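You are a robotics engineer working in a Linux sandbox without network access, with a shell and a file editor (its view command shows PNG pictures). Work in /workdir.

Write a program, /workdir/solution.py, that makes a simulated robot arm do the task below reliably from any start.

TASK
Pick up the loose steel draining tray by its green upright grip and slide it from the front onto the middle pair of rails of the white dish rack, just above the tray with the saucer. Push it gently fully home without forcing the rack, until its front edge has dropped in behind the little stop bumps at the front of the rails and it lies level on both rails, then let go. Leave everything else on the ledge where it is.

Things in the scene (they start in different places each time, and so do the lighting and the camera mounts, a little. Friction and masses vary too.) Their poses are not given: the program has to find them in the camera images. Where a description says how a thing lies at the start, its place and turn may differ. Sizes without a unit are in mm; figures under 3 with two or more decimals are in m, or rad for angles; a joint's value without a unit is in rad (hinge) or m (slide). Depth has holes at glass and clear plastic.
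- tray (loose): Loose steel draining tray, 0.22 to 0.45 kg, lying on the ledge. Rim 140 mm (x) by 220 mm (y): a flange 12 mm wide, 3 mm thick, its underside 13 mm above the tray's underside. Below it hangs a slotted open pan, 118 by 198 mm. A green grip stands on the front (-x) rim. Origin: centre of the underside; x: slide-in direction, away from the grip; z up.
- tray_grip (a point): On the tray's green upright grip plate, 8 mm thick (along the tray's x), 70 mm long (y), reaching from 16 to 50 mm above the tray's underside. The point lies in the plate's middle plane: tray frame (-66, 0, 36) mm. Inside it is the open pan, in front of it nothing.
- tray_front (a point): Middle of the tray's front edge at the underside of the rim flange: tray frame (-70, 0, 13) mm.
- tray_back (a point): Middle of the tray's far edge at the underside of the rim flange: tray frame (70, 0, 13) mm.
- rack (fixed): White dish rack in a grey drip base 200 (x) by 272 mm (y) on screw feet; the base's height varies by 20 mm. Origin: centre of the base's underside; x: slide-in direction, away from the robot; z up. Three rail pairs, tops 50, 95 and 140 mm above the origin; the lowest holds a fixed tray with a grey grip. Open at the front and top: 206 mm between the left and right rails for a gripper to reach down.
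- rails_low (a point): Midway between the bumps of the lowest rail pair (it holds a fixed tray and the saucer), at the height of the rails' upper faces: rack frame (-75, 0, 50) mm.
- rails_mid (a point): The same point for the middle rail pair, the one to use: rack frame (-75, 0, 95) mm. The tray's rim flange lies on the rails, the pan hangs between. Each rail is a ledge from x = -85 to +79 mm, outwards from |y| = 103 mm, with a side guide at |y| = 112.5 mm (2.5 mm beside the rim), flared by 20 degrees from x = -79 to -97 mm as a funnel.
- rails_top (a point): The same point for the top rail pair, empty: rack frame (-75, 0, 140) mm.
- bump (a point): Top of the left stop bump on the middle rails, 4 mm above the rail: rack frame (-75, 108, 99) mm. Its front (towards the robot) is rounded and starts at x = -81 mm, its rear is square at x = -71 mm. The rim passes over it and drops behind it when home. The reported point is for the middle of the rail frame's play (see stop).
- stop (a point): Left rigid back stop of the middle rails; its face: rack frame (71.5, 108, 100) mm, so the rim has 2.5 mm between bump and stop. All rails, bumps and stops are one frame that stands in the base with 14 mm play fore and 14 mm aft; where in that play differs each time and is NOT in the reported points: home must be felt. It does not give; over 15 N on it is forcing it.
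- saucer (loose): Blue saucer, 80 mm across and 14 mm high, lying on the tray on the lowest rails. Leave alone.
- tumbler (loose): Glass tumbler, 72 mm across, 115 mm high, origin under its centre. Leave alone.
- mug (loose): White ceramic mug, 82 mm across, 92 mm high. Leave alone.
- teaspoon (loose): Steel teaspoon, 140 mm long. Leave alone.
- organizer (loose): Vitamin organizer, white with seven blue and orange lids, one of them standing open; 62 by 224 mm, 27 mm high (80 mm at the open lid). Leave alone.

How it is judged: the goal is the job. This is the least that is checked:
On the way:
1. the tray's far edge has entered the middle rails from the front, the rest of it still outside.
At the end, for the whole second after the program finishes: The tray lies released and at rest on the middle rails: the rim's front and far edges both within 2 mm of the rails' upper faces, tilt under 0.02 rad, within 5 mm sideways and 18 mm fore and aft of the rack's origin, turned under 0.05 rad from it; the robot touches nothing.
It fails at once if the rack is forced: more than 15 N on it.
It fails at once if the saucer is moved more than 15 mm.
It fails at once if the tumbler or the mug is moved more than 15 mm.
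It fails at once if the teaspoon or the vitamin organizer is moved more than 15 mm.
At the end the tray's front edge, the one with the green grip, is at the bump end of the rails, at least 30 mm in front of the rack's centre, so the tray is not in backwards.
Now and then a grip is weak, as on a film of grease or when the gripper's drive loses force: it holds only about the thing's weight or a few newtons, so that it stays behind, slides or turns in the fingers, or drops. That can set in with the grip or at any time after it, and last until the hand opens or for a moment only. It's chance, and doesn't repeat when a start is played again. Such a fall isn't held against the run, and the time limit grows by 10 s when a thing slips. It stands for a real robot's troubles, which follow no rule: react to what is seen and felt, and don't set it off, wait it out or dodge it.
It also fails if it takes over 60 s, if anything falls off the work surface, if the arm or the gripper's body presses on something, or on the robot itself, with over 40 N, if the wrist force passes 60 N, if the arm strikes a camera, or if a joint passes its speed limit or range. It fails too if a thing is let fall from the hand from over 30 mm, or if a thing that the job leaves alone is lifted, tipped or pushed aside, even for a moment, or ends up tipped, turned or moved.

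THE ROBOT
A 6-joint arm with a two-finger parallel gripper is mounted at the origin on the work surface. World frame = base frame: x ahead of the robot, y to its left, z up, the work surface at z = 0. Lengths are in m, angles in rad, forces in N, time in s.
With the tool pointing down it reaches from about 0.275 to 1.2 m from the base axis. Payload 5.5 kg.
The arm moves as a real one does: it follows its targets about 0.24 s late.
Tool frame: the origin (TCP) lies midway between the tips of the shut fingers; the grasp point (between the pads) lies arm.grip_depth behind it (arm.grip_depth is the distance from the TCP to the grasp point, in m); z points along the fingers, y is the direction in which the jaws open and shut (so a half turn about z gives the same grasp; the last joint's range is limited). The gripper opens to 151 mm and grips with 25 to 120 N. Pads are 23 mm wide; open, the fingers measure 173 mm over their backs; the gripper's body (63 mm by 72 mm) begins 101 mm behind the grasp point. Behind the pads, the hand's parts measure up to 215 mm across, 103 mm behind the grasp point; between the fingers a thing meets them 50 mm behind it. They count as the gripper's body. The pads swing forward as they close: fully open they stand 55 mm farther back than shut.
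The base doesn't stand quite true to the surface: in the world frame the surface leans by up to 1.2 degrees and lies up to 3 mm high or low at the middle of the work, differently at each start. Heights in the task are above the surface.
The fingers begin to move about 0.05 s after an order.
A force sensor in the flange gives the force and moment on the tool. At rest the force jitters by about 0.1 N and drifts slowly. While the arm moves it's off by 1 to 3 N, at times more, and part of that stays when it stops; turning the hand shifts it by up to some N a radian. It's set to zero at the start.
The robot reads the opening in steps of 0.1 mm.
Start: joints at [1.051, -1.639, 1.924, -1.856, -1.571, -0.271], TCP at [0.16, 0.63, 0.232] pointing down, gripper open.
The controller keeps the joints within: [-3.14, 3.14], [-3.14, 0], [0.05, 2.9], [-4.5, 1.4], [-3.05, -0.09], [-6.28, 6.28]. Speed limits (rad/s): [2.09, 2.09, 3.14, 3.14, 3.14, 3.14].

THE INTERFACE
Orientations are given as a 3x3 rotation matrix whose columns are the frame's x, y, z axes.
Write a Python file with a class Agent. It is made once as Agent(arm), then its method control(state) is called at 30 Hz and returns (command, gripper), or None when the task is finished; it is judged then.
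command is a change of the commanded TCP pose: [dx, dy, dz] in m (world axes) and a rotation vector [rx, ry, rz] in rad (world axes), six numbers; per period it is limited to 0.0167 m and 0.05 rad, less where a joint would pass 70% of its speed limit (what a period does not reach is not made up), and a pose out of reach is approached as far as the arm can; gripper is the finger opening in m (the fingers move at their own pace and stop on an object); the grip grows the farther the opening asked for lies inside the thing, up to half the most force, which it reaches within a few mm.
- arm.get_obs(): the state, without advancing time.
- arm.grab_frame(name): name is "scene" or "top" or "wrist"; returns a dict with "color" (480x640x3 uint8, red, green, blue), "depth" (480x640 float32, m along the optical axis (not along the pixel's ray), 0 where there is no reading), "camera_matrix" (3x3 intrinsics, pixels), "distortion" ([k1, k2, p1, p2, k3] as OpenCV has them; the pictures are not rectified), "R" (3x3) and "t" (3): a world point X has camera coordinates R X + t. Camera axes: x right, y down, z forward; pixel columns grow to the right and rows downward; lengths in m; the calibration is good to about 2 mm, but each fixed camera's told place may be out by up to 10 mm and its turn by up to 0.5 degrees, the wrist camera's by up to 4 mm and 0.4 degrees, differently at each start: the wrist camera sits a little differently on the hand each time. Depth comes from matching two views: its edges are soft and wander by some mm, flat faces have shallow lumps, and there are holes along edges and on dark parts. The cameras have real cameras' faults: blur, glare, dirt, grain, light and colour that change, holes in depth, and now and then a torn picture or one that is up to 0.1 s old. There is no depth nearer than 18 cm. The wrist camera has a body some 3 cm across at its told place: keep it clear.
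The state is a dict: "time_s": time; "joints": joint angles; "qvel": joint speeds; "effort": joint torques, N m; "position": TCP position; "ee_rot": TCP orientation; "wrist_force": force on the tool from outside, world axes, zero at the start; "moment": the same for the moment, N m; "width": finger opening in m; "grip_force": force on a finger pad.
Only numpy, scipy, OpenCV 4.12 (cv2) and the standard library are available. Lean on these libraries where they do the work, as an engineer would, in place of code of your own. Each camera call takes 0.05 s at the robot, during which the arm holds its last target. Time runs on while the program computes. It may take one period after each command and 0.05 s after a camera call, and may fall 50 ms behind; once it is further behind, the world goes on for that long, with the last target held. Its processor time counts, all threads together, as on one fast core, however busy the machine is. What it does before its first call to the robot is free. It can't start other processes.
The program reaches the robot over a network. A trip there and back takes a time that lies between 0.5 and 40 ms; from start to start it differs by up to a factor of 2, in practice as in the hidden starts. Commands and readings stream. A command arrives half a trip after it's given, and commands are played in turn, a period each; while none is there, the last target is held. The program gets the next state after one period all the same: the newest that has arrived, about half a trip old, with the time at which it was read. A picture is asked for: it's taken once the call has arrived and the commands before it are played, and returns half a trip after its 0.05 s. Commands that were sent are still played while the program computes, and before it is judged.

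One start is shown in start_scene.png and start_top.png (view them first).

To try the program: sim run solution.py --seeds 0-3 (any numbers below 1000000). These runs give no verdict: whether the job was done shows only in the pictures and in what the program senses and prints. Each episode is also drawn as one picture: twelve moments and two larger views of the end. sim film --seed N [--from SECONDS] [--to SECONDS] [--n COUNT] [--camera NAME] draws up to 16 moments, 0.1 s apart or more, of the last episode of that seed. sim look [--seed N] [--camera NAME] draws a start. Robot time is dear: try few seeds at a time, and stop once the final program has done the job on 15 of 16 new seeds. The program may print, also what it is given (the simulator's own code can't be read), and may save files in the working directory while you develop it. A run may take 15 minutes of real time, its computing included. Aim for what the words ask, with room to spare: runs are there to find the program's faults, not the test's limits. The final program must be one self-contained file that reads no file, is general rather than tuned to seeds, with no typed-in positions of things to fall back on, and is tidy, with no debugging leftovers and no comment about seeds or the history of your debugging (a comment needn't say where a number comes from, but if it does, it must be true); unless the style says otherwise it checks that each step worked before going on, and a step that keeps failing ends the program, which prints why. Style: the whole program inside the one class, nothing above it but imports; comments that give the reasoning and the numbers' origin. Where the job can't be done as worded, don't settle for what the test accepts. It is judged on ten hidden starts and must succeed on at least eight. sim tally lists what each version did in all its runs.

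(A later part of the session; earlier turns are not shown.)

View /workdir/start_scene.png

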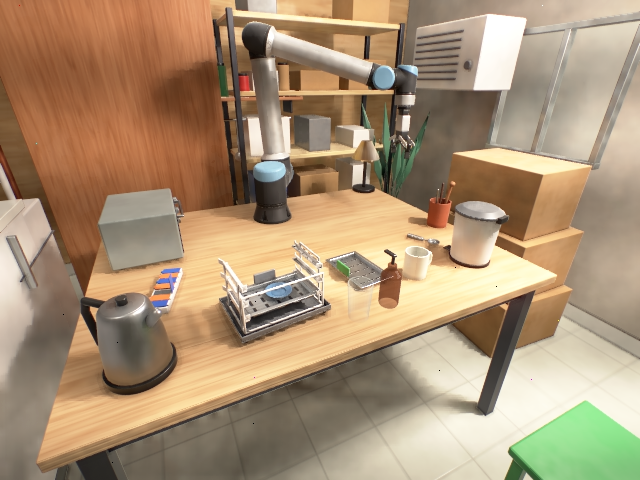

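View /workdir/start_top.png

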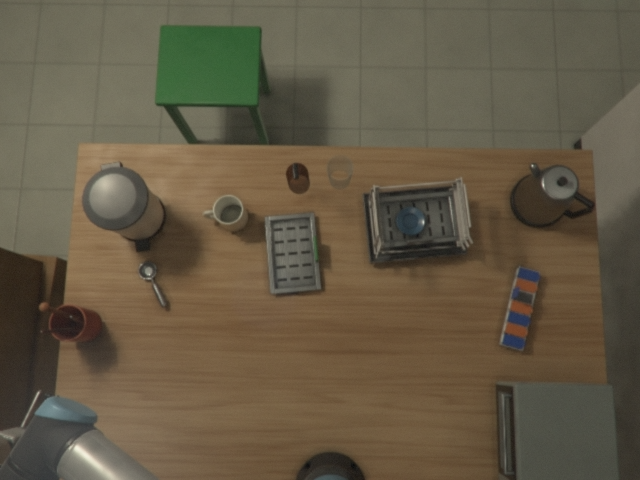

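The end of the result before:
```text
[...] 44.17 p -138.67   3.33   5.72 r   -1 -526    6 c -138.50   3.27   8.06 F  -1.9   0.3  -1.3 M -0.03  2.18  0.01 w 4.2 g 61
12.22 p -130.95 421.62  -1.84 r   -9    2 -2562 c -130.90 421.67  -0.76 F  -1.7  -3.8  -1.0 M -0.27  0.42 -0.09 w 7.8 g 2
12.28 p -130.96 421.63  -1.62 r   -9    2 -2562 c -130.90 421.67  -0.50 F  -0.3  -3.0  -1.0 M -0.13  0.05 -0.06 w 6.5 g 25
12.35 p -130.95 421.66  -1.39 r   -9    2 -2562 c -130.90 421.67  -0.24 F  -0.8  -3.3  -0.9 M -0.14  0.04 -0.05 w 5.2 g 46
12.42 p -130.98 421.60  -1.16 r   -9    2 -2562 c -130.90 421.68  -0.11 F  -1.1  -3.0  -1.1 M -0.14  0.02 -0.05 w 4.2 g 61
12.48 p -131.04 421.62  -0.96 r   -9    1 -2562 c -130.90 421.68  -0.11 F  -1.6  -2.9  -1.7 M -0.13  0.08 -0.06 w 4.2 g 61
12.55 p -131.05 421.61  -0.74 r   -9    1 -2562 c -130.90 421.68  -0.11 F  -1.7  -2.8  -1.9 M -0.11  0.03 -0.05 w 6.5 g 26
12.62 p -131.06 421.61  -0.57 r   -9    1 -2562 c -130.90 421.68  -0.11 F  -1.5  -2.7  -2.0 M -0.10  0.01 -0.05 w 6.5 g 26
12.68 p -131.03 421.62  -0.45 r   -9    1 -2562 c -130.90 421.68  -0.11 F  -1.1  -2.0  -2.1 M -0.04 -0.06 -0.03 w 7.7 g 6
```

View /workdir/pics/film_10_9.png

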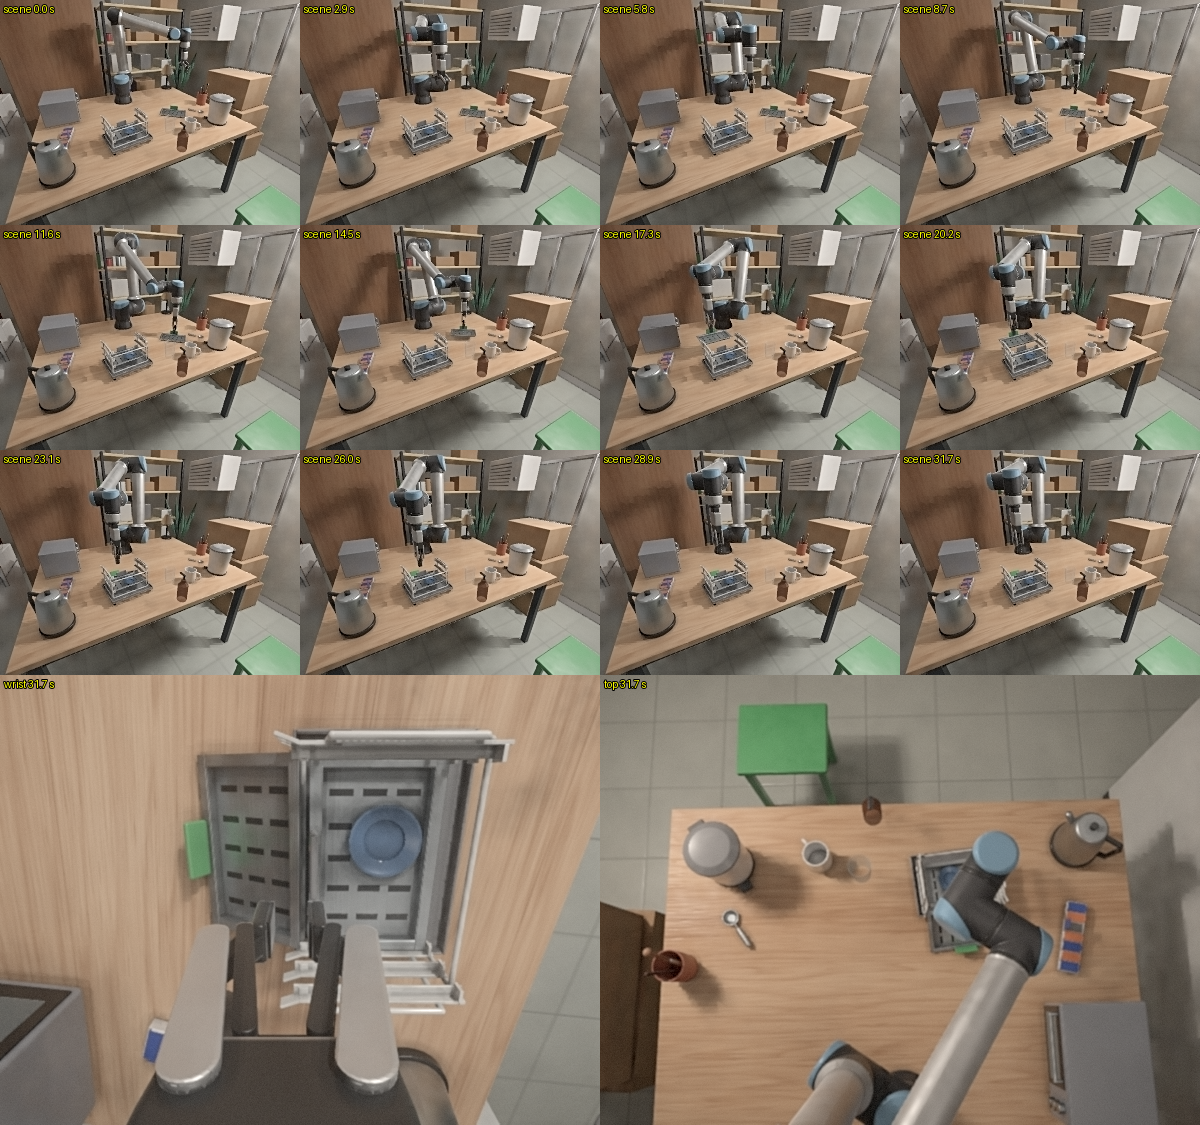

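```bash
cd /workdir; cp solution.py dev/s1.py; cat > solution.py <<'E'
import itertools

import cv2
import numpy as np
from scipy import ndimage
from scipy.spatial import cKDTree
from scipy.spatial.transform import Rotation


class Agent:
    """Slides the loose draining tray onto the middle rails of the dish rack.

    The top camera finds rack and tray roughly. The wrist camera measures them, from depth alone,
    because its colour picture can be nearly black. It sees the rack and the held tray with the
    hand turned the same way, so the error of its mount mostly cancels between the two. The back
    stops and the rails are then felt for, and the result is looked at before the program ends.

    Poses are 4x4 matrices in the world frame; "coords" are (x, y, z, roll, pitch, yaw). "Rack"
    means the rail frame, wherever it stands in its play. Steps are generators that yield one
    command a period and raise Setback when they do not work.
    """

    class Setback(Exception):
        """A step did not work; the message says how."""

    DT = 1 / 30
    # The hand frame sits at the TCP and has the axes of a held tray: x across the jaws, z up.
    TOOL_TO_HAND = np.array([[0., 1, 0], [1, 0, 0], [0, 0, -1]])
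    WIDE = 0.15                  # fingers out of the wrist camera's way
    NARROW = 0.022               # 7 mm on either side of the 8 mm grip plate
    GRASP = (-0.066, 0, 0.0215)  # TCP in the tray frame: 5.5 mm over the rim, for 4 mm of camera error
    FIRM = 35                    # N; a sound grip reads about 60
    HOME_Z = 0.082               # tray's underside at home: rails at 95 mm, flange 13 mm up
    ENTRY_X = -0.18              # tray's centre with its far edge 13 mm short of the funnel
    # The lower tray's grip reaches 87 mm, 5 mm above a pan that hangs on the middle rails, and
    # the bumps are 4 mm high. So the rim rides this far over the rails at their front end, which
    # is still inside the side guides (measured: guides and stops are 12 mm high) ...
    RIDE = 0.0085
    # ... and slides down this slope, which brings the far edge to the middle of the stops.
    NOSE_DOWN = 0.03
    LEVER = 0.35                 # force sensor to rim, measured as moment over force at the stops
    CELL = 0.005                 # cell size of the maps of the ledge
    GOOD_FIT = 0.65              # right fits were seen to score about 0.8 or more, wrong ones about 0.2

    def __init__(self, arm):
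        self.arm = arm
        # Left halves as boxes (x0, x1, y0, y1, z0, z1) in mm. Sizes are the task's, apart from wall
        # thicknesses and the height of guides and stops, which are estimated from depth pictures.
        tray = self._mirrored([
            (-59, 59, 0, 99, 0, 3),                                                                 # floor
            (-59, -56.5, 0, 99, 0, 15), (56.5, 59, 0, 99, 0, 15), (-59, 59, 96.5, 99, 0, 15),       # walls
            (-70, -58, 0, 110, 13, 16), (58, 70, 0, 110, 13, 16), (-70, 70, 98, 110, 13, 16),       # rim
            (-70, -62, 0, 35, 16, 50)])                                                             # grip
        rails = self._mirrored([
            (-85, 79, 103, 115, -3, 0), (-79, 79, 112.5, 115, 0, 12),                               # ledge, guide
            (71.5, 75, 103, 115, 0, 12), (-80, -71, 103, 112.5, 0, 4)])                             # stop, bump
        up = np.array([0, 0, 0, 0, 1, 1])
        self.tray_model = self._model(tray)
        self.rack_model = self._model(np.vstack([tray + 0.037 * up] + [rails + z * up for z in (0.05, 0.095, 0.14)]))

        self.state = None
        self.wrenches = []                # the last few force and moment readings
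        self.rest = np.zeros(6)           # their value when last tared
        self.start = self.target = None   # hand pose at the start; coords of the commanded hand pose
        self.opening = self.WIDE
        self.rays = {}                    # per camera, the undistorted ray of each pixel
        self.plane = None                 # the ledge, as z = plane . (x, y, 1)
        self.grid = self.busy = None      # map of the ledge and the cells that things stand on
        self.rack = self.tray = None      # last known poses
        self.held = None                  # tray pose in the hand frame, while it is held
        self.marks = None                 # wrist pixels on the held tray, and their depths
        self.grip_width = None            # opening on the plate, while the grip is being watched
        self.jaw_offset = 0.              # wrist camera's error across the jaws, learnt from a hold
        self.mishaps = 0                  # setbacks with the present grip
        self.job = self._run()

    def control(self, state):
        self.state = state
        self.wrenches = self.wrenches[-4:] + [np.r_[state["wrist_force"], state["moment"]]]
        return next(self.job, None)

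    # ------------------------------------------------------------------ the job

    def _run(self):
        """Do whichever step the tray's place calls for, until it is seen to be home."""
        self.start = self._hand()
        self.target = self._coords(self.start)
        reasons = []
        while True:
            try:
                if self.tray is None:
                    yield from self._find_scene()
                    yield from self._make_room()
                elif self.held is None:
                    yield from self._locate()
                    if self._is_home():
                        break
                if self.held is None:
                    yield from self._pull_clear()
                    yield from self._pick()
                if not self._entered():
                    yield from self._carry()
                side = yield from self._slide_in()
                yield from self._seat(side)
                yield from self._let_go()
                yield from self._locate()
                if self._is_home():
                    break
                raise self.Setback("the released tray does not lie level at home")
            except self.Setback as why:
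                print(f"Setback at {self.state['time_s']:.1f} s: {why}.")
                reasons.append(str(why))
                hopeless = reasons.count(str(why)) == 4
                yield from self._recover(may_keep_grip=not hopeless)
                if hopeless:
                    print(f"Giving up: for the fourth time, {why}.")
                    return
        print("Done: the tray lies home on the middle rails.")

    def _find_scene(self):
        """Find rack and tray from the top, with the arm out of that view, and measure the rack."""
        if np.linalg.norm(self.target[:3] - self.start[:3, 3]) > 0.01:
            yield from self._move(self.start)
        (x, y, yaw), tray = self._survey()
        # From here both sides of the rack are in view, and the TCP clears its top (up to 0.2 m).
        yield from self._move(self._pose(x, y, yaw=yaw) @ self._pose(-0.07, -0.025, 0.23))
        self.rack, quality = self._find_rack(self._look("wrist", 5), x, y, yaw)
        if quality < self.GOOD_FIT:
            raise self.Setback("the rack was not recognised from close up")
        shift = self.rack[:2, 3] - (x, y)  # the top camera's error
        self.grid = self.grid + shift
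        self.busy |= self._footprint(self.rack, 0.11, 0.136)
        self.tray = self._pose(*(tray[:2] + shift), yaw=tray[2])

    def _locate(self):
        """Find the tray after it has left the hand: from where the hand is if that view will do."""
        tray, quality = self._find_tray(self._look("wrist"))
        if quality >= self.GOOD_FIT and self._faces(tray):
            self.tray = tray
        else:
            yield from self._view_tray()

    def _view_tray(self):
        """Measure the tray from above with the fingers wide, and end with the hand turned like it."""
        if self.target[2] < 0.2:
            yield from self._move(self._pose(*self.target[:2], 0.21, yaw=self.target[5]))
        self.opening = self.WIDE
        for _ in range(3):
            x, y, _, _, _, yaw = self._coords(self.tray)
            yield from self._move(self._pose(x, y, yaw=yaw) @ self._pose(-0.04, 0, 0.21))
            view = self._look("wrist")
            tray, quality = self._find_tray(view)
            if quality >= self.GOOD_FIT:
                self.tray = tray
                if self._faces(tray):
                    return view
        self.tray = None
        raise self.Setback("the tray was not recognised from close up")

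    def _make_room(self):
        """Measure the tray, and draw it away from a thing that stands where the hand has to go."""
        view = yield from self._view_tray()
        # The knuckles stand 32 mm outside the pads (215 mm across at 151 mm), from about 80 mm above
        # the ledge. Their place has to be seen empty; a large hole in the depth may be glass.
        knuckle = np.array([(x, y, 0.078) for x in np.linspace(-0.114, -0.098, 9)
                            for y in np.linspace(-0.022, 0.022, 23)])
        pixels, expected, depth = self._project(view, self.tray, knuckle)
        glass = cv2.morphologyEx((view["depth"] == 0).astype(np.uint8), cv2.MORPH_OPEN, np.ones((11, 11)))
        blocked = (ndimage.map_coordinates(glass, pixels, order=0) > 0) | (depth > 0) & (depth < expected)
        way_is_free = not self.busy[self._footprint(self.tray @ self._pose(0.105), 0.015, 0.115)].any()
        if blocked.sum() > 3 and way_is_free:
            # Tips halfway down the pan. They meet its far wall after 15 mm and take it 35 mm along.
            yield from self._drag(self.tray @ self._pose(0.03, 0, 0.0095), 0.05)

    def _pull_clear(self):
        """Hook a fallen tray that leans on the rack's front, or lies under it, and pull it out flat."""
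        x, y, _, _, pitch, yaw = self._in_rack(self.tray)
        if not self._entered() and abs(y) < 0.12 and abs(yaw) < 0.6 and x + 0.07 * np.cos(pitch) > -0.122:
            # However steeply it leans, there is room for the tips over the pan's front bottom edge.
            heel = self.tray @ self._pose(-0.059)
            x, y, _, _, _, yaw = self._coords(heel)
            hook = self._pose(x, y, self.plane @ (x, y, 1) + 0.024, yaw=yaw) @ self._pose(0.015 + 0.018 * pitch)
            yield from self._drag(hook, -0.255 - self._in_rack(hook)[0])
        if not self._entered() and self.tray[2, 2] < np.cos(0.35):
            raise self.Setback("the tray lies too steeply to be gripped")

    def _drag(self, hook, distance):
        """Put the shut fingers down at a pose, move them along its x, and find the tray again."""
        self.opening = 0.
        yield from self._reach(hook)
        stuck = yield from self._move(hook @ self._pose(distance), speed=0.04, stop=lambda: abs(self._felt()[0]) > 7)
        if stuck:
            yield from self._move(self._hand() @ self._pose(-0.005 * np.sign(distance)))
            raise self.Setback("the tray would not slide over the ledge")
        x, y, z, _, _, yaw = self._coords(self.tray)
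        self.tray = self._pose(x, y, z, yaw=yaw) @ self._pose(distance - 0.015 * np.sign(distance))
        yield from self._move(self._pose(z=0.07) @ self._hand(), self.tray @ self._pose(-0.05, 0, 0.13), speed=0.2)
        yield from self._locate()

    def _reach(self, pose):
        """Come down onto a pose from above, feeling the last 40 mm, which pass beside the grip plate."""
        above = pose @ self._pose(z=0.04)
        yield from self._move(self._pose(z=max(self.target[2] - 0.03 - above[2, 3], 0)) @ above, settle=False)
        # Wide fingers would sweep the neighbours. They close at about 0.15 m/s.
        yield from self._wait((self.state["width"] - 0.07) / 0.15)
        yield from self._move(above, speed=0.2)
        self._tare()
        if (yield from self._move(pose, speed=0.05, stop=lambda: (abs(self._felt()) > (2.5, 2.5, 7)).any())):
            raise self.Setback("the fingers met something on their way down")

    def _pick(self):
        """Close on the grip plate; if the hold is not firm, open and close once more."""
        grasp = self.tray @ self._pose(*self.GRASP) @ self._pose(self.jaw_offset)
        self.opening = self.NARROW
        yield from self._reach(grasp)
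        for _ in range(2):
            # The pads swing forward as they close; rising 2.5 mm meanwhile keeps them from pressing down.
            for opening in np.linspace(self.NARROW, 0, 24):
                self.opening = opening
                yield from self._tick(self.target + [0, 0, 0.00013 * (opening < 0.018), 0, 0, 0])
            yield from self._wait(0.15)
            if 0.002 < self.state["width"] < 0.01 and self.state["grip_force"] > self.FIRM:
                break
            yield from self._open()
            yield from self._move(grasp, speed=0.02)
        else:
            raise self.Setback("the fingers have no firm hold of the grip")
        self.held, self.grip_width, self.mishaps = np.linalg.inv(self._hand()) @ self.tray, self.state["width"], 0
        if self._entered():
            yield from self._move(self._holding(self._sliding(min(self._in_rack(self.tray)[0], 0))), speed=0.02)
            self._measure_hold()

    def _carry(self):
        """Lift the tray, see that it came along, and bring it in front of the middle rails."""
        rise = max(0.028 - self._height(self.plane, self.tray[:3, 3]), 0.01)
        yield from self._move(self._pose(z=rise) @ self._hand(), speed=0.08)
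        self._measure_hold()
        # The plate is now midway between the pads, so any offset seen there is the camera's.
        self.jaw_offset = np.clip(np.linalg.inv(self.held)[0, 3] - self.GRASP[0], -0.005, 0.005)
        yield from self._move(*self._route(self._sliding(self.ENTRY_X - 0.035)), speed=0.25, settle=False)
        yield from self._move(self._holding(self._sliding(self.ENTRY_X)), speed=0.12)
        self._measure_hold()

    def _route(self, goal):
        """Hand poses that take the tray low over bare ledge, where a fall harms nothing, to a goal.

        The tray is drawn towards the robot, turned there and taken on. The turning place and the
        shares of the turn made before and after it are chosen for time and for room.
        """
        start, end = self._coords(self.tray), self._coords(goal)
        start[5] = np.unwrap([self.target[5], start[5]])[1]
        turn = end[5] - start[5]
        room = ndimage.distance_transform_edt(~self.busy) * self.CELL
        area = np.array([x + 1j * y for x in np.linspace(-0.07, 0.07, 7) for y in np.linspace(-0.11, 0.11, 9)]
                        + [-0.1 - 0.02j, -0.1 + 0.02j])  # the tray and the outer knuckle
        share = np.linspace(0, 1, 9)[1:, None]
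        least, best = np.inf, None
        for back, side, early, late in itertools.product(
                np.arange(0, 0.31, 0.05), (0, 0.25, 0.5, 0.75), (0, 0.25, 0.5), (0, 0.25, 0.5)):
            x, y = start[0] - back, start[1] + side * (end[1] - start[1])
            place = x, y, self.plane @ (x, y, 1) + 0.03, 0, 0
            knots = np.array([start, (*place, start[5] + early * turn), (*place, end[5] - late * turn), end])
            legs = np.diff(knots, axis=0)
            path = np.vstack([knot + share * leg for knot, leg in zip(knots, legs)])
            centre, heading = path[:, 0] + 1j * path[:, 1], np.exp(1j * path[:, 5])
            swept = (centre[:, None] + heading[:, None] * area - complex(*self.grid[0, 0])) / self.CELL
            gap = ndimage.map_coordinates(room, [swept.real, swept.imag], order=1).min(1)
            radius = abs(centre + heading * self.GRASP[0])
            # Seconds, plus penalties for gaps under 50 mm and for nearing the arm's inner reach of 0.275 m.
            cost = (self._durations(legs, 0.25).sum() + 3 * (np.clip(1 - gap / 0.05, 0, 1) ** 2).sum()
                    + 200 * np.clip(0.31 - radius, 0, 1).sum())
            if cost < least:
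                least, best = cost, path
        return [self._holding(self._pose(*coords)) for coords in best]

    def _slide_in(self):
        """Slide to 4.5 mm short of where the stops were seen. Returns how far it gave way sideways."""
        x, side, end = self._in_rack(self.tray)[0], 0., -0.003
        self._tare()
        yield from self._move(*[self._holding(self._sliding(min(x, limit))) for limit in (0, end)],
                              speed=0.03, settle=False)
        for count in itertools.count():
            if x >= end:
                break
            if count % 9 == 0:
                self._watch_hold()
            ahead, aside, up = self._felt()
            if abs(ahead) > 3.5 or abs(aside) > 6 or abs(up) > 9:
                yield from self._halt()
                yield from self._move(self._pose(*self.target) @ self._pose(-0.006), speed=0.05)
                raise self.Setback("the tray caught on its way in")
            # Yield to a side guide at 0.8 mm/s per newton, ignoring 0.5 N of noise.
            side += 0.0008 * self.DT * (aside - np.clip(aside, -0.5, 0.5))
            # Slowest while rubbing, slow until the pan is over the lower tray's grip, easing out at the end.
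            speed = 0.01 if abs(aside) > 1.5 else 0.035 if x < -0.115 else 0.06
            x = min(end, x + self.DT * min(speed, 0.008 + 4 * (end - x)))
            yield from self._tick(self._coords(self._holding(self._sliding(x, side))))
        yield from self._settle()
        self._measure_hold()
        return side

    def _seat(self, side):
        """Feel for the back stops, ease off them, and lower the rim behind the bumps.

        The arm is stiff and late, so both touches creep; at these speeds they peak near 5 N.
        """
        self._tare()
        if not (yield from self._move(self._holding(self._sliding(0.007, side)), speed=0.003,
                                      stop=lambda: self._felt()[0] < -2)):
            raise self.Setback("the back stops were not felt")
        x = self._in_rack(self._hand() @ self.held)[0] - 0.0008  # a third of the rim's 2.5 mm of play
        yield from self._move(self._holding(self._sliding(x, side)), speed=0.02, settle=False)
        if x < -0.003:
            raise self.Setback("the tray stopped short of home")
        home = self.rack @ self._pose(x, side, self.HOME_Z)
        yield from self._move(self._holding(home @ self._pose(z=0.006)), speed=0.02)  # level, 2 mm over the bumps
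        self._watch_hold()
        self._tare()
        landed = yield from self._move(self._holding(home @ self._pose(z=-0.004)), speed=0.0025,
                                       stop=lambda: self._felt()[2] > 2.2 or abs(self._felt()[:2]).max() > 1.5)
        if not landed or self._in_rack(self._hand() @ self.held)[2] > self.HOME_Z + 0.0025:
            raise self.Setback("the rim did not come down behind the bumps")
        yield from self._wait(0.2)

    def _open(self):
        for opening in np.linspace(min(self.state["width"], self.NARROW), self.NARROW, 12):
            self.opening = opening
            yield from self._tick()

    def _let_go(self):
        """Open a little and rise until the wrist camera sees the tray."""
        if self.held is not None and not self._hand_is_empty():
            self.tray = self._hand() @ self.held
        self.held = self.grip_width = None
        yield from self._open()
        yield from self._move(self._hand() @ self._pose(z=0.1), speed=0.2)

    def _recover(self, may_keep_grip):
        """After a setback, end up with a firm and newly measured hold, or with the hand free and clear."""
        self.grip_width = None
        if self.held is not None:
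            self.tray = self._hand() @ self.held
            self.mishaps += 1
            if self._entered():
                yield from self._halt()
            yield from self._settle()
            if (may_keep_grip and self.mishaps == 1 and not self._hand_is_empty()
                    and self.state["grip_force"] > self.FIRM):
                try:
                    self._measure_hold([self._hand() @ self._pose(z=-slid, roll=roll) @ self.held
                                        for slid in (0, 0.006, 0.012) for roll in (-0.1, 0, 0.1)])
                    self.grip_width = self.state["width"]
                    return
                except self.Setback as why:
                    print(f"Taking a new grip: {why}.")
            yield from self._set_down()
        if self.held is not None or self.target[2] < 0.2:
            yield from self._let_go()

    def _set_down(self):
        """Bring a badly held tray to where it can be released without a fall."""
        def shift(vector, speed, limits):
            if self._hand_is_empty() or np.linalg.norm(vector) < 0.0005:
                return False
            return (yield from self._move(self._pose(*vector) @ self._pose(*self.target), speed=speed,
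                                          stop=lambda: self._hand_is_empty() or (abs(self._felt()) > limits).any()))

        x, y, z = self._in_rack(self.tray)[:3]
        inwards, down = self.rack[:3, 0], np.array([0, 0, -1])
        self._tare()
        if x > -0.12 and abs(y) < 0.015:
            # The pan is already over the lower tray's grip: go on until the rails carry the tray.
            yield from shift(inwards * max(-0.03 - x, 0), 0.04, (5, 5, 9))
            yield from shift(down * np.clip(z - self.HOME_Z - 0.004, 0, 0.003), 0.003, (5, 5, 2))
            return
        if abs(y) < 0.15:
            yield from shift(inwards * min(-0.22 - x, 0), 0.1, (5, 5, 9))
        # Quickly until even a tray that hangs by its plate's top edge (50 mm) nears the ledge, then slowly.
        for height, speed in (0.054, 0.07), (self.GRASP[2] + 0.002, 0.012):
            drop = max(self._height(self.plane, self.target[:3]) - height, 0)
            if (yield from shift(down * drop, speed, (7, 7, 7))):
                return

    # ------------------------------------------------------------------ tray, hand and rack

    def _in_rack(self, pose):
        return self._coords(np.linalg.inv(self.rack) @ pose)

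    def _sliding(self, x, side=0.):
        """The tray's pose on its way in, with its centre at a given x of the rack."""
        mouth = self.rack @ self._pose(self.GRASP[0], side, self.HOME_Z + self.RIDE, pitch=self.NOSE_DOWN)
        return mouth @ self._pose(x - self.GRASP[0])

    def _holding(self, tray):
        """The hand pose that puts the held tray at a pose."""
        return tray @ np.linalg.inv(self.held)

    def _faces(self, tray):
        return np.cos(self._coords(tray)[5] - self.target[5]) > np.cos(0.3)

    def _entered(self):
        """Whether the tray is at the mouth of the middle rails or farther in."""
        x, y, z, _, pitch, _ = self._in_rack(self.tray)
        return x > self.ENTRY_X - 0.04 and abs(y) < 0.015 and z > 0.065 and abs(pitch) < 0.65

    def _is_home(self):
        """A rim left on a 4 mm bump is rolled by 0.018 or pitched by 0.028 rad; about half is allowed."""
        error = self._in_rack(self.tray) - (0, 0, self.HOME_Z, 0, 0, 0)
        return (abs(error) < (0.005, 0.005, 0.003, 0.01, 0.014, 0.04)).all()

    def _hand_is_empty(self):
        return self.state["width"] < 0.002  # on the plate the soft pads read 4 to 5.5 mm

    def _measure_hold(self, guesses=None):
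        """Measure how the tray sits in the hand, its sag included."""
        view = self._look("wrist")
        self.state = self.arm.get_obs()
        hand = self._hand()
        tray, quality = self._best_fit(view, guesses) if guesses else self._fit(self.tray_model, view, hand @ self.held)
        if quality < self.GOOD_FIT:
            raise self.Setback("the tray is not where the hand held it")
        self.tray, self.held = tray, np.linalg.inv(hand) @ tray
        _, _, tips, roll, pitch, _ = self._coords(np.linalg.inv(self.held))
        if tips > 0.033 or max(abs(roll), abs(pitch)) > 0.12:  # the pads must cover half the plate's height
            raise self.Setback("the tray has slipped in the fingers")
        pixels, expected, depth = self._project(view, tray, self.tray_model["probes"])
        on_tray = abs(depth - expected) < 0.002
        self.marks = pixels[:, on_tray], depth[on_tray]

    def _watch_hold(self):
        """A firmly held tray keeps its depth in the wrist picture. One odd picture may be a torn one."""
        pixels, before = self.marks
        for _ in range(2):
            depth = ndimage.map_coordinates(self.arm.grab_frame("wrist")["depth"], pixels, order=0)
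            if depth.any() and np.median(abs(depth - before)[depth > 0]) < 0.0018:
                return
        raise self.Setback("the tray is slipping in the fingers")

    # ------------------------------------------------------------------ moving and feeling

    def _hand(self):
        pose = np.eye(4)
        pose[:3, :3] = self.state["ee_rot"] @ self.TOOL_TO_HAND
        pose[:3, 3] = self.state["position"]
        return pose

    def _tick(self, target=None):
        """One period: go to new target coords, or stay, and check the grip."""
        command = np.zeros(6)
        if target is not None:
            turn = Rotation.from_euler("xyz", target[3:]) * Rotation.from_euler("xyz", self.target[3:]).inv()
            command = np.r_[target[:3] - self.target[:3], turn.as_rotvec()]
            self.target = target
        yield command, self.opening
        if self.grip_width is not None and (abs(self.state["width"] - self.grip_width) > 0.0015
                                            or self.state["grip_force"] < self.FIRM):
            raise self.Setback("the grip gave way")

    def _wait(self, seconds):
        for _ in range(round(seconds / self.DT)):
            yield from self._tick()

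    @staticmethod
    def _durations(legs, speed):
        """Turning at 1.3 rad/s stays under the 0.05 rad a period beyond which commands are cut."""
        return np.maximum(np.linalg.norm(legs[:, :3], axis=1) / speed, np.linalg.norm(legs[:, 3:], axis=1) / 1.3)

    def _move(self, *poses, speed=0.35, stop=lambda: False, settle=True):
        """Move smoothly through hand poses. Returns True if it was halted because stop() held."""
        knots = [self.target]
        for pose in poses:
            knot = self._coords(pose)
            nearest = np.unwrap([knots[-1][5], knot[5]])[1]
            if abs(nearest) < 3.9:  # the short way round, as long as the last joint has range left
                knot[5] = nearest
            knots.append(knot)
        times = np.r_[0, np.cumsum(1e-6 + self._durations(np.diff(knots, axis=0), speed))]
        clock = np.arange(-3, times[-1] / self.DT + 5) * self.DT
        path = np.stack([np.interp(clock, times, column) for column in np.transpose(knots)], 1)
        for target in ndimage.uniform_filter1d(path, 9, axis=0, mode="nearest"):
            yield from self._tick(target)
            if stop():
                return (yield from self._halt())
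        return settle and (yield from self._settle(stop))

    def _halt(self):
        """Take the target, which runs ahead of the arm, back to where the arm is."""
        here = self._coords(self._hand())
        here[5] = np.unwrap([self.target[5], here[5]])[1]
        periods = int(self._durations((here - self.target)[None], 0.42)[0] / self.DT) + 1
        for target in np.linspace(self.target, here, periods + 1)[1:]:
            yield from self._tick(target)
        return True

    def _settle(self, stop=lambda: False):
        """Wait out the arm's lag, until it moves less than 0.4 mm and 2 mrad in 0.1 s."""
        poses = []
        for count in range(45):
            yield from self._tick()
            if stop():
                return (yield from self._halt())
            poses.append(self._hand())
            if count >= 8:
                step = self._coords(np.linalg.inv(poses[-4]) @ poses[-1])
                if np.linalg.norm(step[:3]) < 0.0004 and np.linalg.norm(step[3:]) < 0.002:
                    break
        return False

    def _tare(self):
        self.rest = np.mean(self.wrenches, axis=0)

    def _felt(self):
        """Force at the fingers since the last tare, in hand axes.

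        The force readings wander by newtons as the arm moves, the moments by far less, so the
        level parts are taken from the moments.
        """
        force, moment = (np.mean(self.wrenches[-2:], axis=0) - self.rest).reshape(2, 3) @ self._hand()[:3, :3]
        return np.array([-moment[1] / self.LEVER, moment[0] / self.LEVER, force[2]])

    # ------------------------------------------------------------------ finding things

    def _survey(self):
        """Rough (x, y, yaw) of rack and tray from the top camera, and the map of all else on the ledge."""
        view = self._look("top")
        plane = self._ledge(view)
        self.grid = grid = self._grid((0.55, 0), (0.45, 0.7))  # the ledge ahead of the arm
        height = self._height_map(grid, view, plane)
        # Log ratios of the colours, compared with their surroundings, hardly depend on the light.
        red, green, blue = np.log(cv2.GaussianBlur(view["color"], (0, 0), 0.8) + 8).transpose(2, 0, 1)
        warmth = self._drape(grid, view, red - blue, plane, 0.01)
        wood = cv2.resize(ndimage.percentile_filter(warmth[::5, ::5], 65, 15), warmth.shape[::-1])
        grey = np.clip((wood - warmth) / 0.25, 0, 1)
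        greenness = ndimage.white_tophat(green - 0.6 * red - 0.4 * blue, 11)
        greenness = np.clip(self._drape(grid, view, greenness, plane, 0.04) / 0.25, 0, 1)
        # The rack: two high sides, a lower deck between them, bare ledge before and behind.
        rack = self._match(grid, np.arange(-0.6, 0.61, 0.05), [
            ((height > 0.1) & (height < 0.22), [(1, (-80, 80, 103, 122)), (-1, (-50, 50, 0, 85))]),
            ((height > 0.04) & (height < 0.11), [(1, (-70, 70, 0, 95))]),
            (abs(height) > 0.04, [(-1, (-150, -120, 0, 100), (110, 130, 0, 100))])])
        # The tray: a low grey oblong with wood around it and a green streak on one side.
        around = (-92, -77, 0, 130), (77, 92, 0, 130), (-92, 92, 117, 132)
        tray = self._match(grid, np.arange(-np.pi, np.pi, np.pi / 24), [
            (grey * (abs(height) < 0.035), [(1, (-68, 68, 0, 108)), (-1, *around)]),
            (greenness * (abs(height) < 0.06), [(1, (-72, -60, 0, 35))])])
        if rack[0] < 0.9 or tray[0] < 0.6:  # a perfect match scores 2
            raise self.Setback("the top camera does not show both the rack and the tray")
        holes = cv2.erode((view["depth"] == 0).astype(np.uint8), np.ones((3, 3)))
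        glass = self._drape(grid, view, holes, plane, 0.) > 0.5
        things = (height > 0.03) | glass | ndimage.binary_opening(grey > 0.8, np.ones((2, 2)))
        the_tray, the_arm = self._footprint(self._pose(*tray[1:3], yaw=tray[3]), 0.085, 0.125), height > 0.3
        self.busy = things & ~the_tray & ~the_arm
        return rack[1:], tray[1:]

    def _find_rack(self, view, x, y, yaw):
        """The rack's pose and the fit's quality, from a wrist view and a rough place."""
        self.plane = self._ledge(view)
        grid = self._grid((x, y), (0.22, 0.22))
        height = self._height_map(grid, view, self.plane)
        deck = (height > 0.045) & (height < 0.11)
        _, x, y, yaw = self._match(grid, yaw + np.arange(-0.15, 0.16, 0.03), [
            ((height > 0.11) & (height < 0.22), [(1, (-85, 79, 103, 118))]),
            (deck, [(1, (-70, 70, 0, 100)), (-0.5, (-90, -74, 0, 100))])])
        middle = height[deck & (np.linalg.norm(grid - (x, y), axis=2) < 0.08)]
        if not middle.size:
            return None, 0.
        z = self.plane @ (x, y, 1) + np.percentile(middle, 25) - 0.04  # the fixed tray's floor is 40 mm up
        return self._fit(self.rack_model, view, self._pose(x, y, z, yaw=yaw))

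    def _find_tray(self, view):
        """The tray's pose and the fit's quality: on the rails, flat on the ledge, or leaning on the rack."""
        x, y, _, _, _, yaw = self._in_rack(self.tray)
        at_rack = x > -0.3 and abs(y) < 0.15
        fit = None, 0.
        if at_rack and x > -0.12:
            fit = self._best_fit(view, [self.rack @ self._pose(along, 0, self.HOME_Z + 0.002, pitch=-tip)
                                        for along in np.arange(0, -0.1, -0.008) for tip in (0, 0.2, 0.4, 0.6)])
        if fit[1] < self.GOOD_FIT:
            fit = self._find_flat_tray(view)
        if fit[1] < self.GOOD_FIT and at_rack:
            ledge = -self._height(self.plane, self.rack[:3, 3])
            fit = self._best_fit(view, [self.rack @ self._pose(heel, y, ledge, 0, -tip, yaw) @ self._pose(0.059)
                                        for heel in np.arange(-0.27, -0.09, 0.012)
                                        for tip in np.arange(0.15, 1.3, 0.12)])
        return fit

    def _find_flat_tray(self, view):
        plane = self._ledge(view)
        grid = self._grid(self.tray[:2, 3], (0.25, 0.25))
        height = self._height_map(grid, view, plane)
        rim = (-70, -58, 0, 110), (58, 70, 0, 110), (-70, 70, 98, 110)
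        _, x, y, yaw = self._match(grid, np.arange(-np.pi, np.pi, np.pi / 36), [
            ((height > 0.009) & (height < 0.06), [(1, *rim)]),
            (height > 0.009, [(-1, (-50, 50, 0, 90))]),
            ((height > 0.025) & (height < 0.06), [(0.3, (-71, -61, 0, 35))])])
        on_ledge = self._pose(x, y, plane @ (x, y, 1), plane[1], -plane[0])
        return self._fit(self.tray_model, view, on_ledge @ self._pose(yaw=yaw))

    def _match(self, grid, yaws, pattern):
        """Best (score, x, y, yaw) of a pattern that is symmetric in y.

        A pattern lists (map, patches); a patch is (weight, box, ...) with boxes (x0, x1, y0, y1)
        in mm. The score is the weighted sum of each map's mean over its patches.
        """
        u, v = np.mgrid[-36:37, -36:37] * self.CELL * 1000
        best = (-np.inf,)
        for yaw in yaws:
            x, y = u * np.cos(yaw) + v * np.sin(yaw), abs(v * np.cos(yaw) - u * np.sin(yaw))
            score = 0
            for layer, patches in pattern:
                kernel = np.zeros(u.shape, np.float32)
                for weight, *boxes in patches:
                    mask = np.any([(x >= x0) & (x <= x1) & (y >= y0) & (y <= y1) for x0, x1, y0, y1 in boxes], 0)
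                    kernel[mask] += weight / mask.sum()
                score = score + cv2.filter2D(layer.astype(np.float32), -1, kernel, borderType=cv2.BORDER_CONSTANT)
            cell = np.unravel_index(score.argmax(), score.shape)
            best = max(best, (score[cell], *grid[cell], yaw))
        return best

    def _best_fit(self, view, guesses):
        """Fit the tray roughly from the four likeliest guesses, then finely from the best outcome."""
        guesses = sorted(guesses, key=lambda pose: -self._agreement(self.tray_model, view, pose, 0.008))[:4]
        fits = [self._fit(self.tray_model, view, pose, gates=(0.02, 0.012, 0.006), count=700) for pose in guesses]
        return self._fit(self.tray_model, view, max(fits, key=lambda fit: fit[1])[0])

    def _fit(self, model, view, pose, gates=(0.009, 0.005, 0.003), count=5000):
        """Point-to-plane ICP with a shrinking gate. Returns the pose and its agreement with the view."""
        # Faces turned away are left out, or depth points would cling to the backs of the thin walls.
        sight = self._local(pose, view["eye"]) - model["points"]
        facing = (sight * model["normals"]).sum(1) > -0.1 * np.linalg.norm(sight, axis=1)
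        points, normals = model["points"][facing], model["normals"][facing]
        tree = cKDTree(points, balanced_tree=False)
        local = self._local(pose, view["points"])
        near = ((local > points.min(0) - gates[0]) & (local < points.max(0) + gates[0])).all(1)
        order = np.random.default_rng(0).permutation(np.flatnonzero(near))
        for gate in gates:
            sample = view["points"][order[:count * (3 if gate == gates[-1] else 1)]]
            for _ in range(6):
                local = self._local(pose, sample)
                distance, index = tree.query(local, distance_upper_bound=gate)
                local, index = local[distance < gate], index[distance < gate]
                if len(index) < 100:
                    return pose, 0.
                error = ((local - points[index]) * normals[index]).sum(1)
                jacobian = np.c_[normals[index], np.cross(local, normals[index])]
                weighted = jacobian.T / (1 + (2 * error / gate) ** 2)
                damping = np.diag([1, 1, 1, 0.01, 0.01, 0.01])
                step = np.linalg.solve(weighted @ jacobian + damping, weighted @ error)
                pose = pose @ self._pose(*step)
                if abs(step[:3]).max() < 1e-4 and abs(step[3:]).max() < 5e-4:
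                    break
        return pose, self._agreement(model, view, pose)

    def _agreement(self, model, view, pose, tolerance=0.004):
        """Share of the unhidden probes that have the depth they should; too few in view count against it."""
        _, expected, depth = self._project(view, pose, model["probes"])
        return (abs(depth - expected) < tolerance).sum() / max((depth > expected - 0.02).sum(), 0.35 * len(depth))

    # ------------------------------------------------------------------ pictures and maps

    def _look(self, camera, count=3):
        """Merge a few frames. Holes and tears differ between them, so take the median valid depth."""
        frames = [self.arm.grab_frame(camera) for _ in range(count)]
        view = dict(frames[-1])
        if camera not in self.rays:
            pixels = np.mgrid[:480, :640][::-1].reshape(2, -1).T.astype(np.float32)
            flat = cv2.undistortPoints(pixels[:, None], view["camera_matrix"], view["distortion"])
            self.rays[camera] = np.dstack([flat.reshape(480, 640, 2), np.ones((480, 640), np.float32)])
        depths = np.sort(np.dstack([frame["depth"] for frame in frames]), axis=2)
        holes = np.minimum((depths == 0).sum(2, keepdims=True), count - 1)
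        middle = np.dstack([(holes + count - 1) // 2, (holes + count) // 2])
        view["depth"] = depth = np.take_along_axis(depths, middle, 2).mean(2)
        view["color"] = sum(frame["color"].astype(np.float32) for frame in frames) / count
        view["points"] = (self.rays[camera][depth > 0] * depth[depth > 0, None] - view["t"]) @ view["R"]
        view["eye"] = -view["R"].T @ view["t"]
        return view

    @staticmethod
    def _project(view, pose, points):
        """Pixels (rows, columns) of a posed thing's points, their depths, and the depths seen there."""
        seen = (points @ pose[:3, :3].T + pose[:3, 3]) @ view["R"].T + view["t"]
        pixels = cv2.projectPoints(seen, np.zeros(3), np.zeros(3), view["camera_matrix"], view["distortion"])[0]
        pixels = pixels[:, 0].T[::-1]
        return pixels, seen[:, 2], ndimage.map_coordinates(view["depth"], pixels, order=0)

    def _ledge(self, view):
        """The ledge's plane, fitted to ever narrower bands of the points near z = 0."""
        points = view["points"][::11]
        points = points[abs(points[:, 2]) < 0.05]
        if len(points) < 100:
            raise self.Setback("the camera gives no depth on the ledge")
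        basis = np.c_[points[:, :2], np.ones(len(points))]
        plane = np.array([0, 0, np.median(points[:, 2])])
        for band in (0.02, 0.01, 0.006, 0.004):
            near = abs(basis @ plane - points[:, 2]) < band
            plane = np.linalg.lstsq(basis[near], points[near, 2], rcond=None)[0]
        return plane

    @staticmethod
    def _height(plane, points):
        return points[..., 2] - points[..., :2] @ plane[:2] - plane[2]

    def _grid(self, centre, reach):
        ticks = [middle + np.arange(-half, half, self.CELL) for middle, half in zip(centre, reach)]
        return np.stack(np.meshgrid(*ticks, indexing="ij"), -1)

    def _footprint(self, pose, half_x, half_y):
        """The cells of the ledge's map under an oblong."""
        return (abs((self.grid - pose[:2, 3]) @ pose[:2, :2]) < (half_x, half_y)).all(2)

    def _height_map(self, grid, view, plane):
        """Mean height over the ledge in each cell; 0 where nothing was seen."""
        shape, size = grid.shape[:2], grid[..., 0].size
        cells = np.round((view["points"][:, :2] - grid[0, 0]) / self.CELL).astype(int)
        inside = ((cells >= 0) & (cells < shape)).all(1)
        index = np.ravel_multi_index(cells[inside].T, shape)
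        total = np.bincount(index, self._height(plane, view["points"][inside]), size)
        return (total / np.maximum(np.bincount(index, minlength=size), 1)).reshape(shape)

    @staticmethod
    def _drape(grid, view, image, plane, height):
        """An image's values at the cells, taken at a height. The top camera's distortion is negligible."""
        world = np.dstack([grid, grid @ plane[:2] + plane[2] + height])
        pixels = (world @ view["R"].T + view["t"]) @ view["camera_matrix"].T
        pixels = (pixels[..., :2] / pixels[..., 2:]).astype(np.float32)
        return cv2.remap(image.astype(np.float32), pixels, None, cv2.INTER_LINEAR)

    # ------------------------------------------------------------------ geometry

    @staticmethod
    def _pose(x=0., y=0., z=0., roll=0., pitch=0., yaw=0.):
        pose = np.eye(4)
        pose[:3, :3] = Rotation.from_euler("xyz", [roll, pitch, yaw]).as_matrix()
        pose[:3, 3] = x, y, z
        return pose

    @staticmethod
    def _coords(pose):
        return np.r_[pose[:3, 3], Rotation.from_matrix(pose[:3, :3]).as_euler("xyz")]

    @staticmethod
    def _local(pose, points):
        return (points - pose[:3, 3]) @ pose[:3, :3]

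    @staticmethod
    def _mirrored(boxes_mm):
        left = np.array(boxes_mm) / 1000
        return np.vstack([left, left[:, [0, 1, 3, 2, 4, 5]] * [1, 1, -1, -1, 1, 1]])

    @staticmethod
    def _model(boxes):
        """Points 2 mm apart on the outside of joined boxes, their normals, and probes on the upper faces."""
        low, high = boxes[:, ::2], boxes[:, 1::2]
        points, normals = [], []
        for (a, b), axis, side in itertools.product(zip(low, high), range(3), (-1, 1)):
            counts = np.ceil((b - a) / 0.002).astype(int)
            ticks = [a[i] + (b[i] - a[i]) * (np.arange(n) + 0.5) / n for i, n in enumerate(counts)]
            ticks[axis] = [b[axis] if side > 0 else a[axis]]
            face = np.stack(np.meshgrid(*ticks), -1).reshape(-1, 3)
            normal = side * np.eye(3)[axis]
            outside = (face + 1e-4 * normal)[:, None]
            face = face[~((outside >= low) & (outside <= high)).all(2).any(1)]
            points.append(face)
            normals.append(np.tile(normal, (len(face), 1)))
        points, normals = np.vstack(points), np.vstack(normals)
        # The bare ledge would pass for the pan's floor, so two probes in three are on raised parts.
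        tops = np.random.default_rng(0).permutation(points[normals[:, 2] > 0])
        raised = tops[:, 2] > tops[:, 2].min() + 0.005
        return {"points": points, "normals": normals, "probes": np.vstack([tops[raised][:400], tops[~raised][:200]])}
E
cat >> dev/wrap.txt <<'E'
    def _drag(s,*a): return (yield from s._phase('DRAG',super()._drag(*a)))
    def _carry(s,*a): return (yield from s._phase('CARRY',super()._carry(*a)))
    def _route(s,g):
        r=super()._route(g); pickle.dump((s.grid,s.busy,[s.tray]+[p@s.held for p in r]),open(s.tag+'/route%03d.pk'%s.nf,'wb')); return r
E
python3 dev/inj.py "abs(y)<.01 and x>-.095" 0.02 9 > dev/i.txt; bash dev/go.sh 28 dev/i.txt; bash dev/go.sh 16;  bash dev/go.sh 45
```

```text
seed 28: ran (55.54 s, 2.27 s of it while the program computed)
  peaks (forces smoothed over 0.04 s; joint_speed as a share of its limit): {'wrist_N': 4.8, 'joint_speed': 0.6}
  printed:
    TAG /workdir/dev/r/64503
     match 1.885 0.595 -0.060 -0.200
     match 1.655 0.560 0.260 -1.702
     match 1.689 0.590 -0.065 -0.200
     4.0 f8 fit rack q=0.78 inrack [ 595.   -63.9   26.9   13.3  -12.  -184.9] inhand [  71.    21.  -203.1   13.3  -12.    15.1]
     match 1.086 0.570 0.246 -1.745
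     6.7 f11 fit tray q=0.88 inrack [  -83.1   301.2   -27.8     2.7    -8.7 -1526.4] inhand [  46.9   10.  -207.9   15.2    4.1  -10.6]
     PICK 6.7-11.7 felt [-0.2 -0.2 -3.1] [0.7 0.5 1.4] w 4.8 g 60 [  -83.1   301.2   -27.8     2.7    -8.7 -1526.4]
     13.0 f14 fit tray q=0.93 inrack [  -83.9   303.      2.7     2.7     1.2 -1527.4] inhand [ 64.4  -0.7 -24.1   1.   10.2  -1.1]
     17.3 f17 fit tray q=0.91 inrack [-180.4    0.    93.6    0.2   31.1    0.5] inhand [ 64.3  -0.7 -24.1   0.9  10.6  -0.6]
     CARRY 11.7-17.3 felt [-2.  -0.9 -2.8] [-0.1  0.7  0.8] w 4.8 g 60 [-180.4    0.    93.6    0.2   31.1    0.5]
    INJECT 20.725
     SLIDE 17.3-20.8 felt [-1.  -0.1 -0.7] [0.2 0.1 0.9] w 7.5 g 13 [-88.4   0.1  90.9   0.2  30.7   0.1]
    Setback at 20.8 s: the grip gave way.
     SETDOWN 21.4-21.4 felt [0. 0. 0.] [0. 0. 0.] w 0.0 g 0 [-88.1   0.1  90.9   0.2  30.7   0.1]
     LETGO 21.4-23.2 felt [-0.  -0.  -1.3] [0.1 0.1 1. ] w 22.0 g 0 
     23.2 f29 fit tray q=0.10 inrack [-26.8   9.9 102.7 213.4   3.9 -21.7] inhand [ 125.6    9.1 -110.7  214.5  -16.1  -22.5]
     match 0.443 0.752 -0.149 -0.175
     23.2 f29 fit tray q=0.30 inrack [176.8 -47.9 -26.9   0.9   7.   17. ] inhand [ 331.8  -48.8 -236.3    1.2  -13.    16.3]
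     23.2 f29 fit tray q=0.88 inrack [-132.5   -0.9    5.6    0.7 -550.7   -3.4] inhand [  21.9   -1.7 -209.9    1.6 -570.7   -4.5]
     match 0.904 0.393 -0.028 -0.175
     31.9 f32 fit tray q=0.94 inrack [-206.2   -0.3  -25.     1.    -0.9   -1.4] inhand [  39.3    0.2 -161.3   14.3  -12.8   10.2]
     DRAG 23.2-31.9 felt [-0.7 -0.  -1.4] [2.5 0.2 4.4] w 0.0 g 0 
     PICK 31.9-36.4 felt [-0.3 -0.7 -2.5] [1.5 0.  1.8] w 4.8 g 60 [-206.2   -0.3  -25.     1.    -0.9   -1.4]
     37.7 f35 fit tray q=0.93 inrack [-206.6   -0.2    3.2    1.8   10.5   -2.3] inhand [ 64.4  -0.6 -24.    0.4  10.3  -0.9]
     39.8 f38 fit tray q=0.92 inrack [-180.5    0.    93.6    0.    30.9   -0.3] inhand [ 64.2  -0.7 -23.9   0.2  10.6  -1.3]
     CARRY 36.4-39.8 felt [-0.9 -0.  -3.3] [0.  0.2 0. ] w 4.8 g 60 [-180.5    0.    93.6    0.    30.9   -0.3]
     45.8 f55 fit tray q=0.98 inrack [-3.3  0.3 88.2 -0.4 29.4 -0.2] inhand [ 64.4  -0.5 -23.9  -0.4   9.2  -1.6]
     SLIDE 39.8-45.8 felt [-0.3 -0.1 -1.1] [0.2 0.1 1. ] w 4.8 g 60 [-3.3  0.3 88.2 -0.4 29.4 -0.2]
     SEAT 45.8-52.1 felt [-4.1 -0.3 -0.6] [0.2 0.4 7. ] w 4.8 g 61 [-0.2  0.  81.   0.   0.1  0. ]
     LETGO 52.1-53.9 felt [ 0.4 -0.3 -4.9] [ 1.5 -0.1 -1.1] w 22.0 g 0 
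     53.9 f59 fit tray q=0.96 inrack [-0.1  1.  81.6 -0.4 -2.6  1.1] inhand [  64.6    0.5 -123.    -0.9    6.2   -0.6]
    Done: the tray lies home on the middle rails.
seed 28 drawn, picture: /workdir/pics/film_12_28.png
1 run
seed 16: ran (35.44 s, 0.97 s of it while the program computed)
  peaks (forces smoothed over 0.04 s; joint_speed as a share of its limit): {'wrist_N': 5.2, 'joint_speed': 0.49}
  printed:
    TAG /workdir/dev/r/52609
     match 1.799 0.695 -0.195 -0.100
     match 1.743 0.560 0.245 3.011
     match 1.555 0.695 -0.180 -0.040
     4.4 f8 fit rack q=0.76 inrack [ 698.3 -182.6   13.7   -6.3    2.1  -63.7] inhand [  72.1   37.4 -216.4   -6.3    2.1   36.3]
     match 1.180 0.563 0.257 2.967
     8.3 f11 fit tray q=0.91 inrack [-164.9  430.9  -11.4   -1.4   -2.4 3047.8] inhand [  42.2   -0.3 -210.1    5.1   -3.9  -25.1]
     PICK 8.3-13.4 felt [-3.5 -0.4 -2.1] [0.6 0.  6.9] w 4.8 g 60 [-164.9  430.9  -11.4   -1.4   -2.4 3047.8]
     14.8 f14 fit tray q=0.94 inrack [-165.9  429.5   17.5    0.     8.9 3043.1] inhand [ 66.3   1.1 -22.7   1.1  12.4  -4.6]
     19.6 f17 fit tray q=0.93 inrack [-180.4    0.2   93.6    0.3   30.2    0.2] inhand [ 66.2   1.  -22.7   0.9  11.8  -4.5]
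     CARRY 13.4-19.6 felt [-1.8 -1.  -3.1] [ 0.3  1.1 -0.2] w 4.8 g 60 [-180.4    0.2   93.6    0.3   30.2    0.2]
     25.9 f34 fit tray q=0.95 inrack [-3.5 -0.3 88.1 -0.7 29.7  0.3] inhand [ 66.1   0.6 -22.7  -0.2  10.7  -4.2]
     SLIDE 19.6-25.9 felt [-0.3 -0.1 -0.9] [0.3 0.1 1.2] w 4.8 g 60 [-3.5 -0.3 88.1 -0.7 29.7  0.3]
     SEAT 25.9-31.9 felt [-4.8 -0.4 -0.9] [0.4 0.5 6.1] w 4.8 g 61 [-0.1  0.1 82.3  0.1  0.3 -0. ]
     LETGO 31.9-33.7 felt [ 0.2 -0.6 -4.9] [ 1.4  0.1 -0.3] w 22.0 g 0 
     33.7 f38 fit tray q=0.90 inrack [ 0.1  0.8 82.  -1.3 -3.7  2.2] inhand [  66.4    1.2 -122.8   -1.8    6.5   -2. ]
    Done: the tray lies home on the middle rails.
seed 16 drawn, picture: /workdir/pics/film_13_16.png
1 run
seed 45: ran (42.31 s, 1.64 s of it while the program computed)
  peaks (forces smoothed over 0.04 s; joint_speed as a share of its limit): {'wrist_N': 6.23, 'joint_speed': 0.5}
  printed:
    TAG /workdir/dev/r/91845
     match 1.791 0.715 -0.180 0.100
     match 1.879 0.580 0.185 -3.011
     match 1.743 0.695 -0.170 0.100
     4.3 f8 fit rack q=0.77 inrack [ 696.9 -168.2   22.4    4.8    3.7  124.4] inhand [  53.3   38.3 -207.6    4.9    3.7   24.5]
     match 1.177 0.567 0.197 -3.054
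     8.2 f11 fit tray q=0.91 inrack [ -83.3  377.7  -27.     2.1   -6.8 3119.7] inhand [  34.7    0.9 -212.4   -2.6  -10.6  -29.8]
     PICK 8.2-13.3 felt [-1.2 -0.1 -1.8] [0.3 0.3 2.2] w 5.4 g 60 [ -83.3  377.7  -27.     2.1   -6.8 3119.7]
     CARRY 13.3-13.4 felt [-0.  -0.1 -0.4] [ 0.2 -0.  -0. ] w 6.8 g 28 [ -83.3  377.7  -26.7    2.1   -6.8 3119.7]
    Setback at 13.4 s: the grip gave way.
     SETDOWN 13.8-14.5 felt [-0.2 -0.  -0.1] [1.2 0.  4. ] w 7.1 g 21 [ -83.   377.7  -24.7    2.1   -6.3 3119.7]
     LETGO 14.5-16.3 felt [-1.1 -0.1 -3.5] [0.7 0.1 1.5] w 22.0 g 0 
     match 0.942 0.568 0.196 -3.054
     16.3 f14 fit tray q=0.93 inrack [ -84.8  376.9  -26.1    2.5   -7.4 3120.8] inhand [  67.5    0.8 -124.2    0.4   -0.7    1.1]
     PICK 16.3-20.7 felt [-1.1 -0.1 -2. ] [0.1 0.1 1. ] w 5.2 g 60 [ -84.8  376.9  -26.1    2.5   -7.4 3120.8]
     22.0 f17 fit tray q=0.94 inrack [ -86.6  377.5    3.1    2.5   -3.9 3117.6] inhand [ 67.3  -0.4 -22.4   0.1   4.1  -3.1]
     26.9 f20 fit tray q=0.91 inrack [-180.2   -0.4   93.7    0.4   31.     0.1] inhand [ 67.2  -0.9 -22.5   0.1   4.8  -3. ]
     CARRY 20.7-26.9 felt [-1.5 -1.  -2.3] [0.1 0.  0.6] w 5.2 g 60 [-180.2   -0.4   93.7    0.4   31.     0.1]
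     32.9 f37 fit tray q=0.94 inrack [-3.3 -0.3 88.4 -0.9 29.6  0.8] inhand [ 67.2  -1.3 -22.4  -1.1   4.   -2.1]
     SLIDE 26.9-32.9 felt [-0.2 -0.1 -1.1] [0.2 0.  0.9] w 5.2 g 60 [-3.3 -0.3 88.4 -0.9 29.6  0.8]
     SEAT 32.9-38.8 felt [-4.5 -0.3 -0.2] [0.2 0.6 5.5] w 5.2 g 60 [ 0.1 -0.  82.5 -0.1  0.   0. ]
     LETGO 38.8-40.6 felt [ 0.1 -0.5 -3. ] [ 0.6 -0.  -0.2] w 22.0 g 0 
     40.6 f41 fit tray q=0.89 inrack [ 0.8  1.8 82.  -1.5 -4.5  2.3] inhand [  68.     0.5 -122.5   -2.7   -0.8    0.2]
    Done: the tray lies home on the middle rails.
seed 45 drawn, picture: /workdir/pics/film_14_45.png
1 run
```

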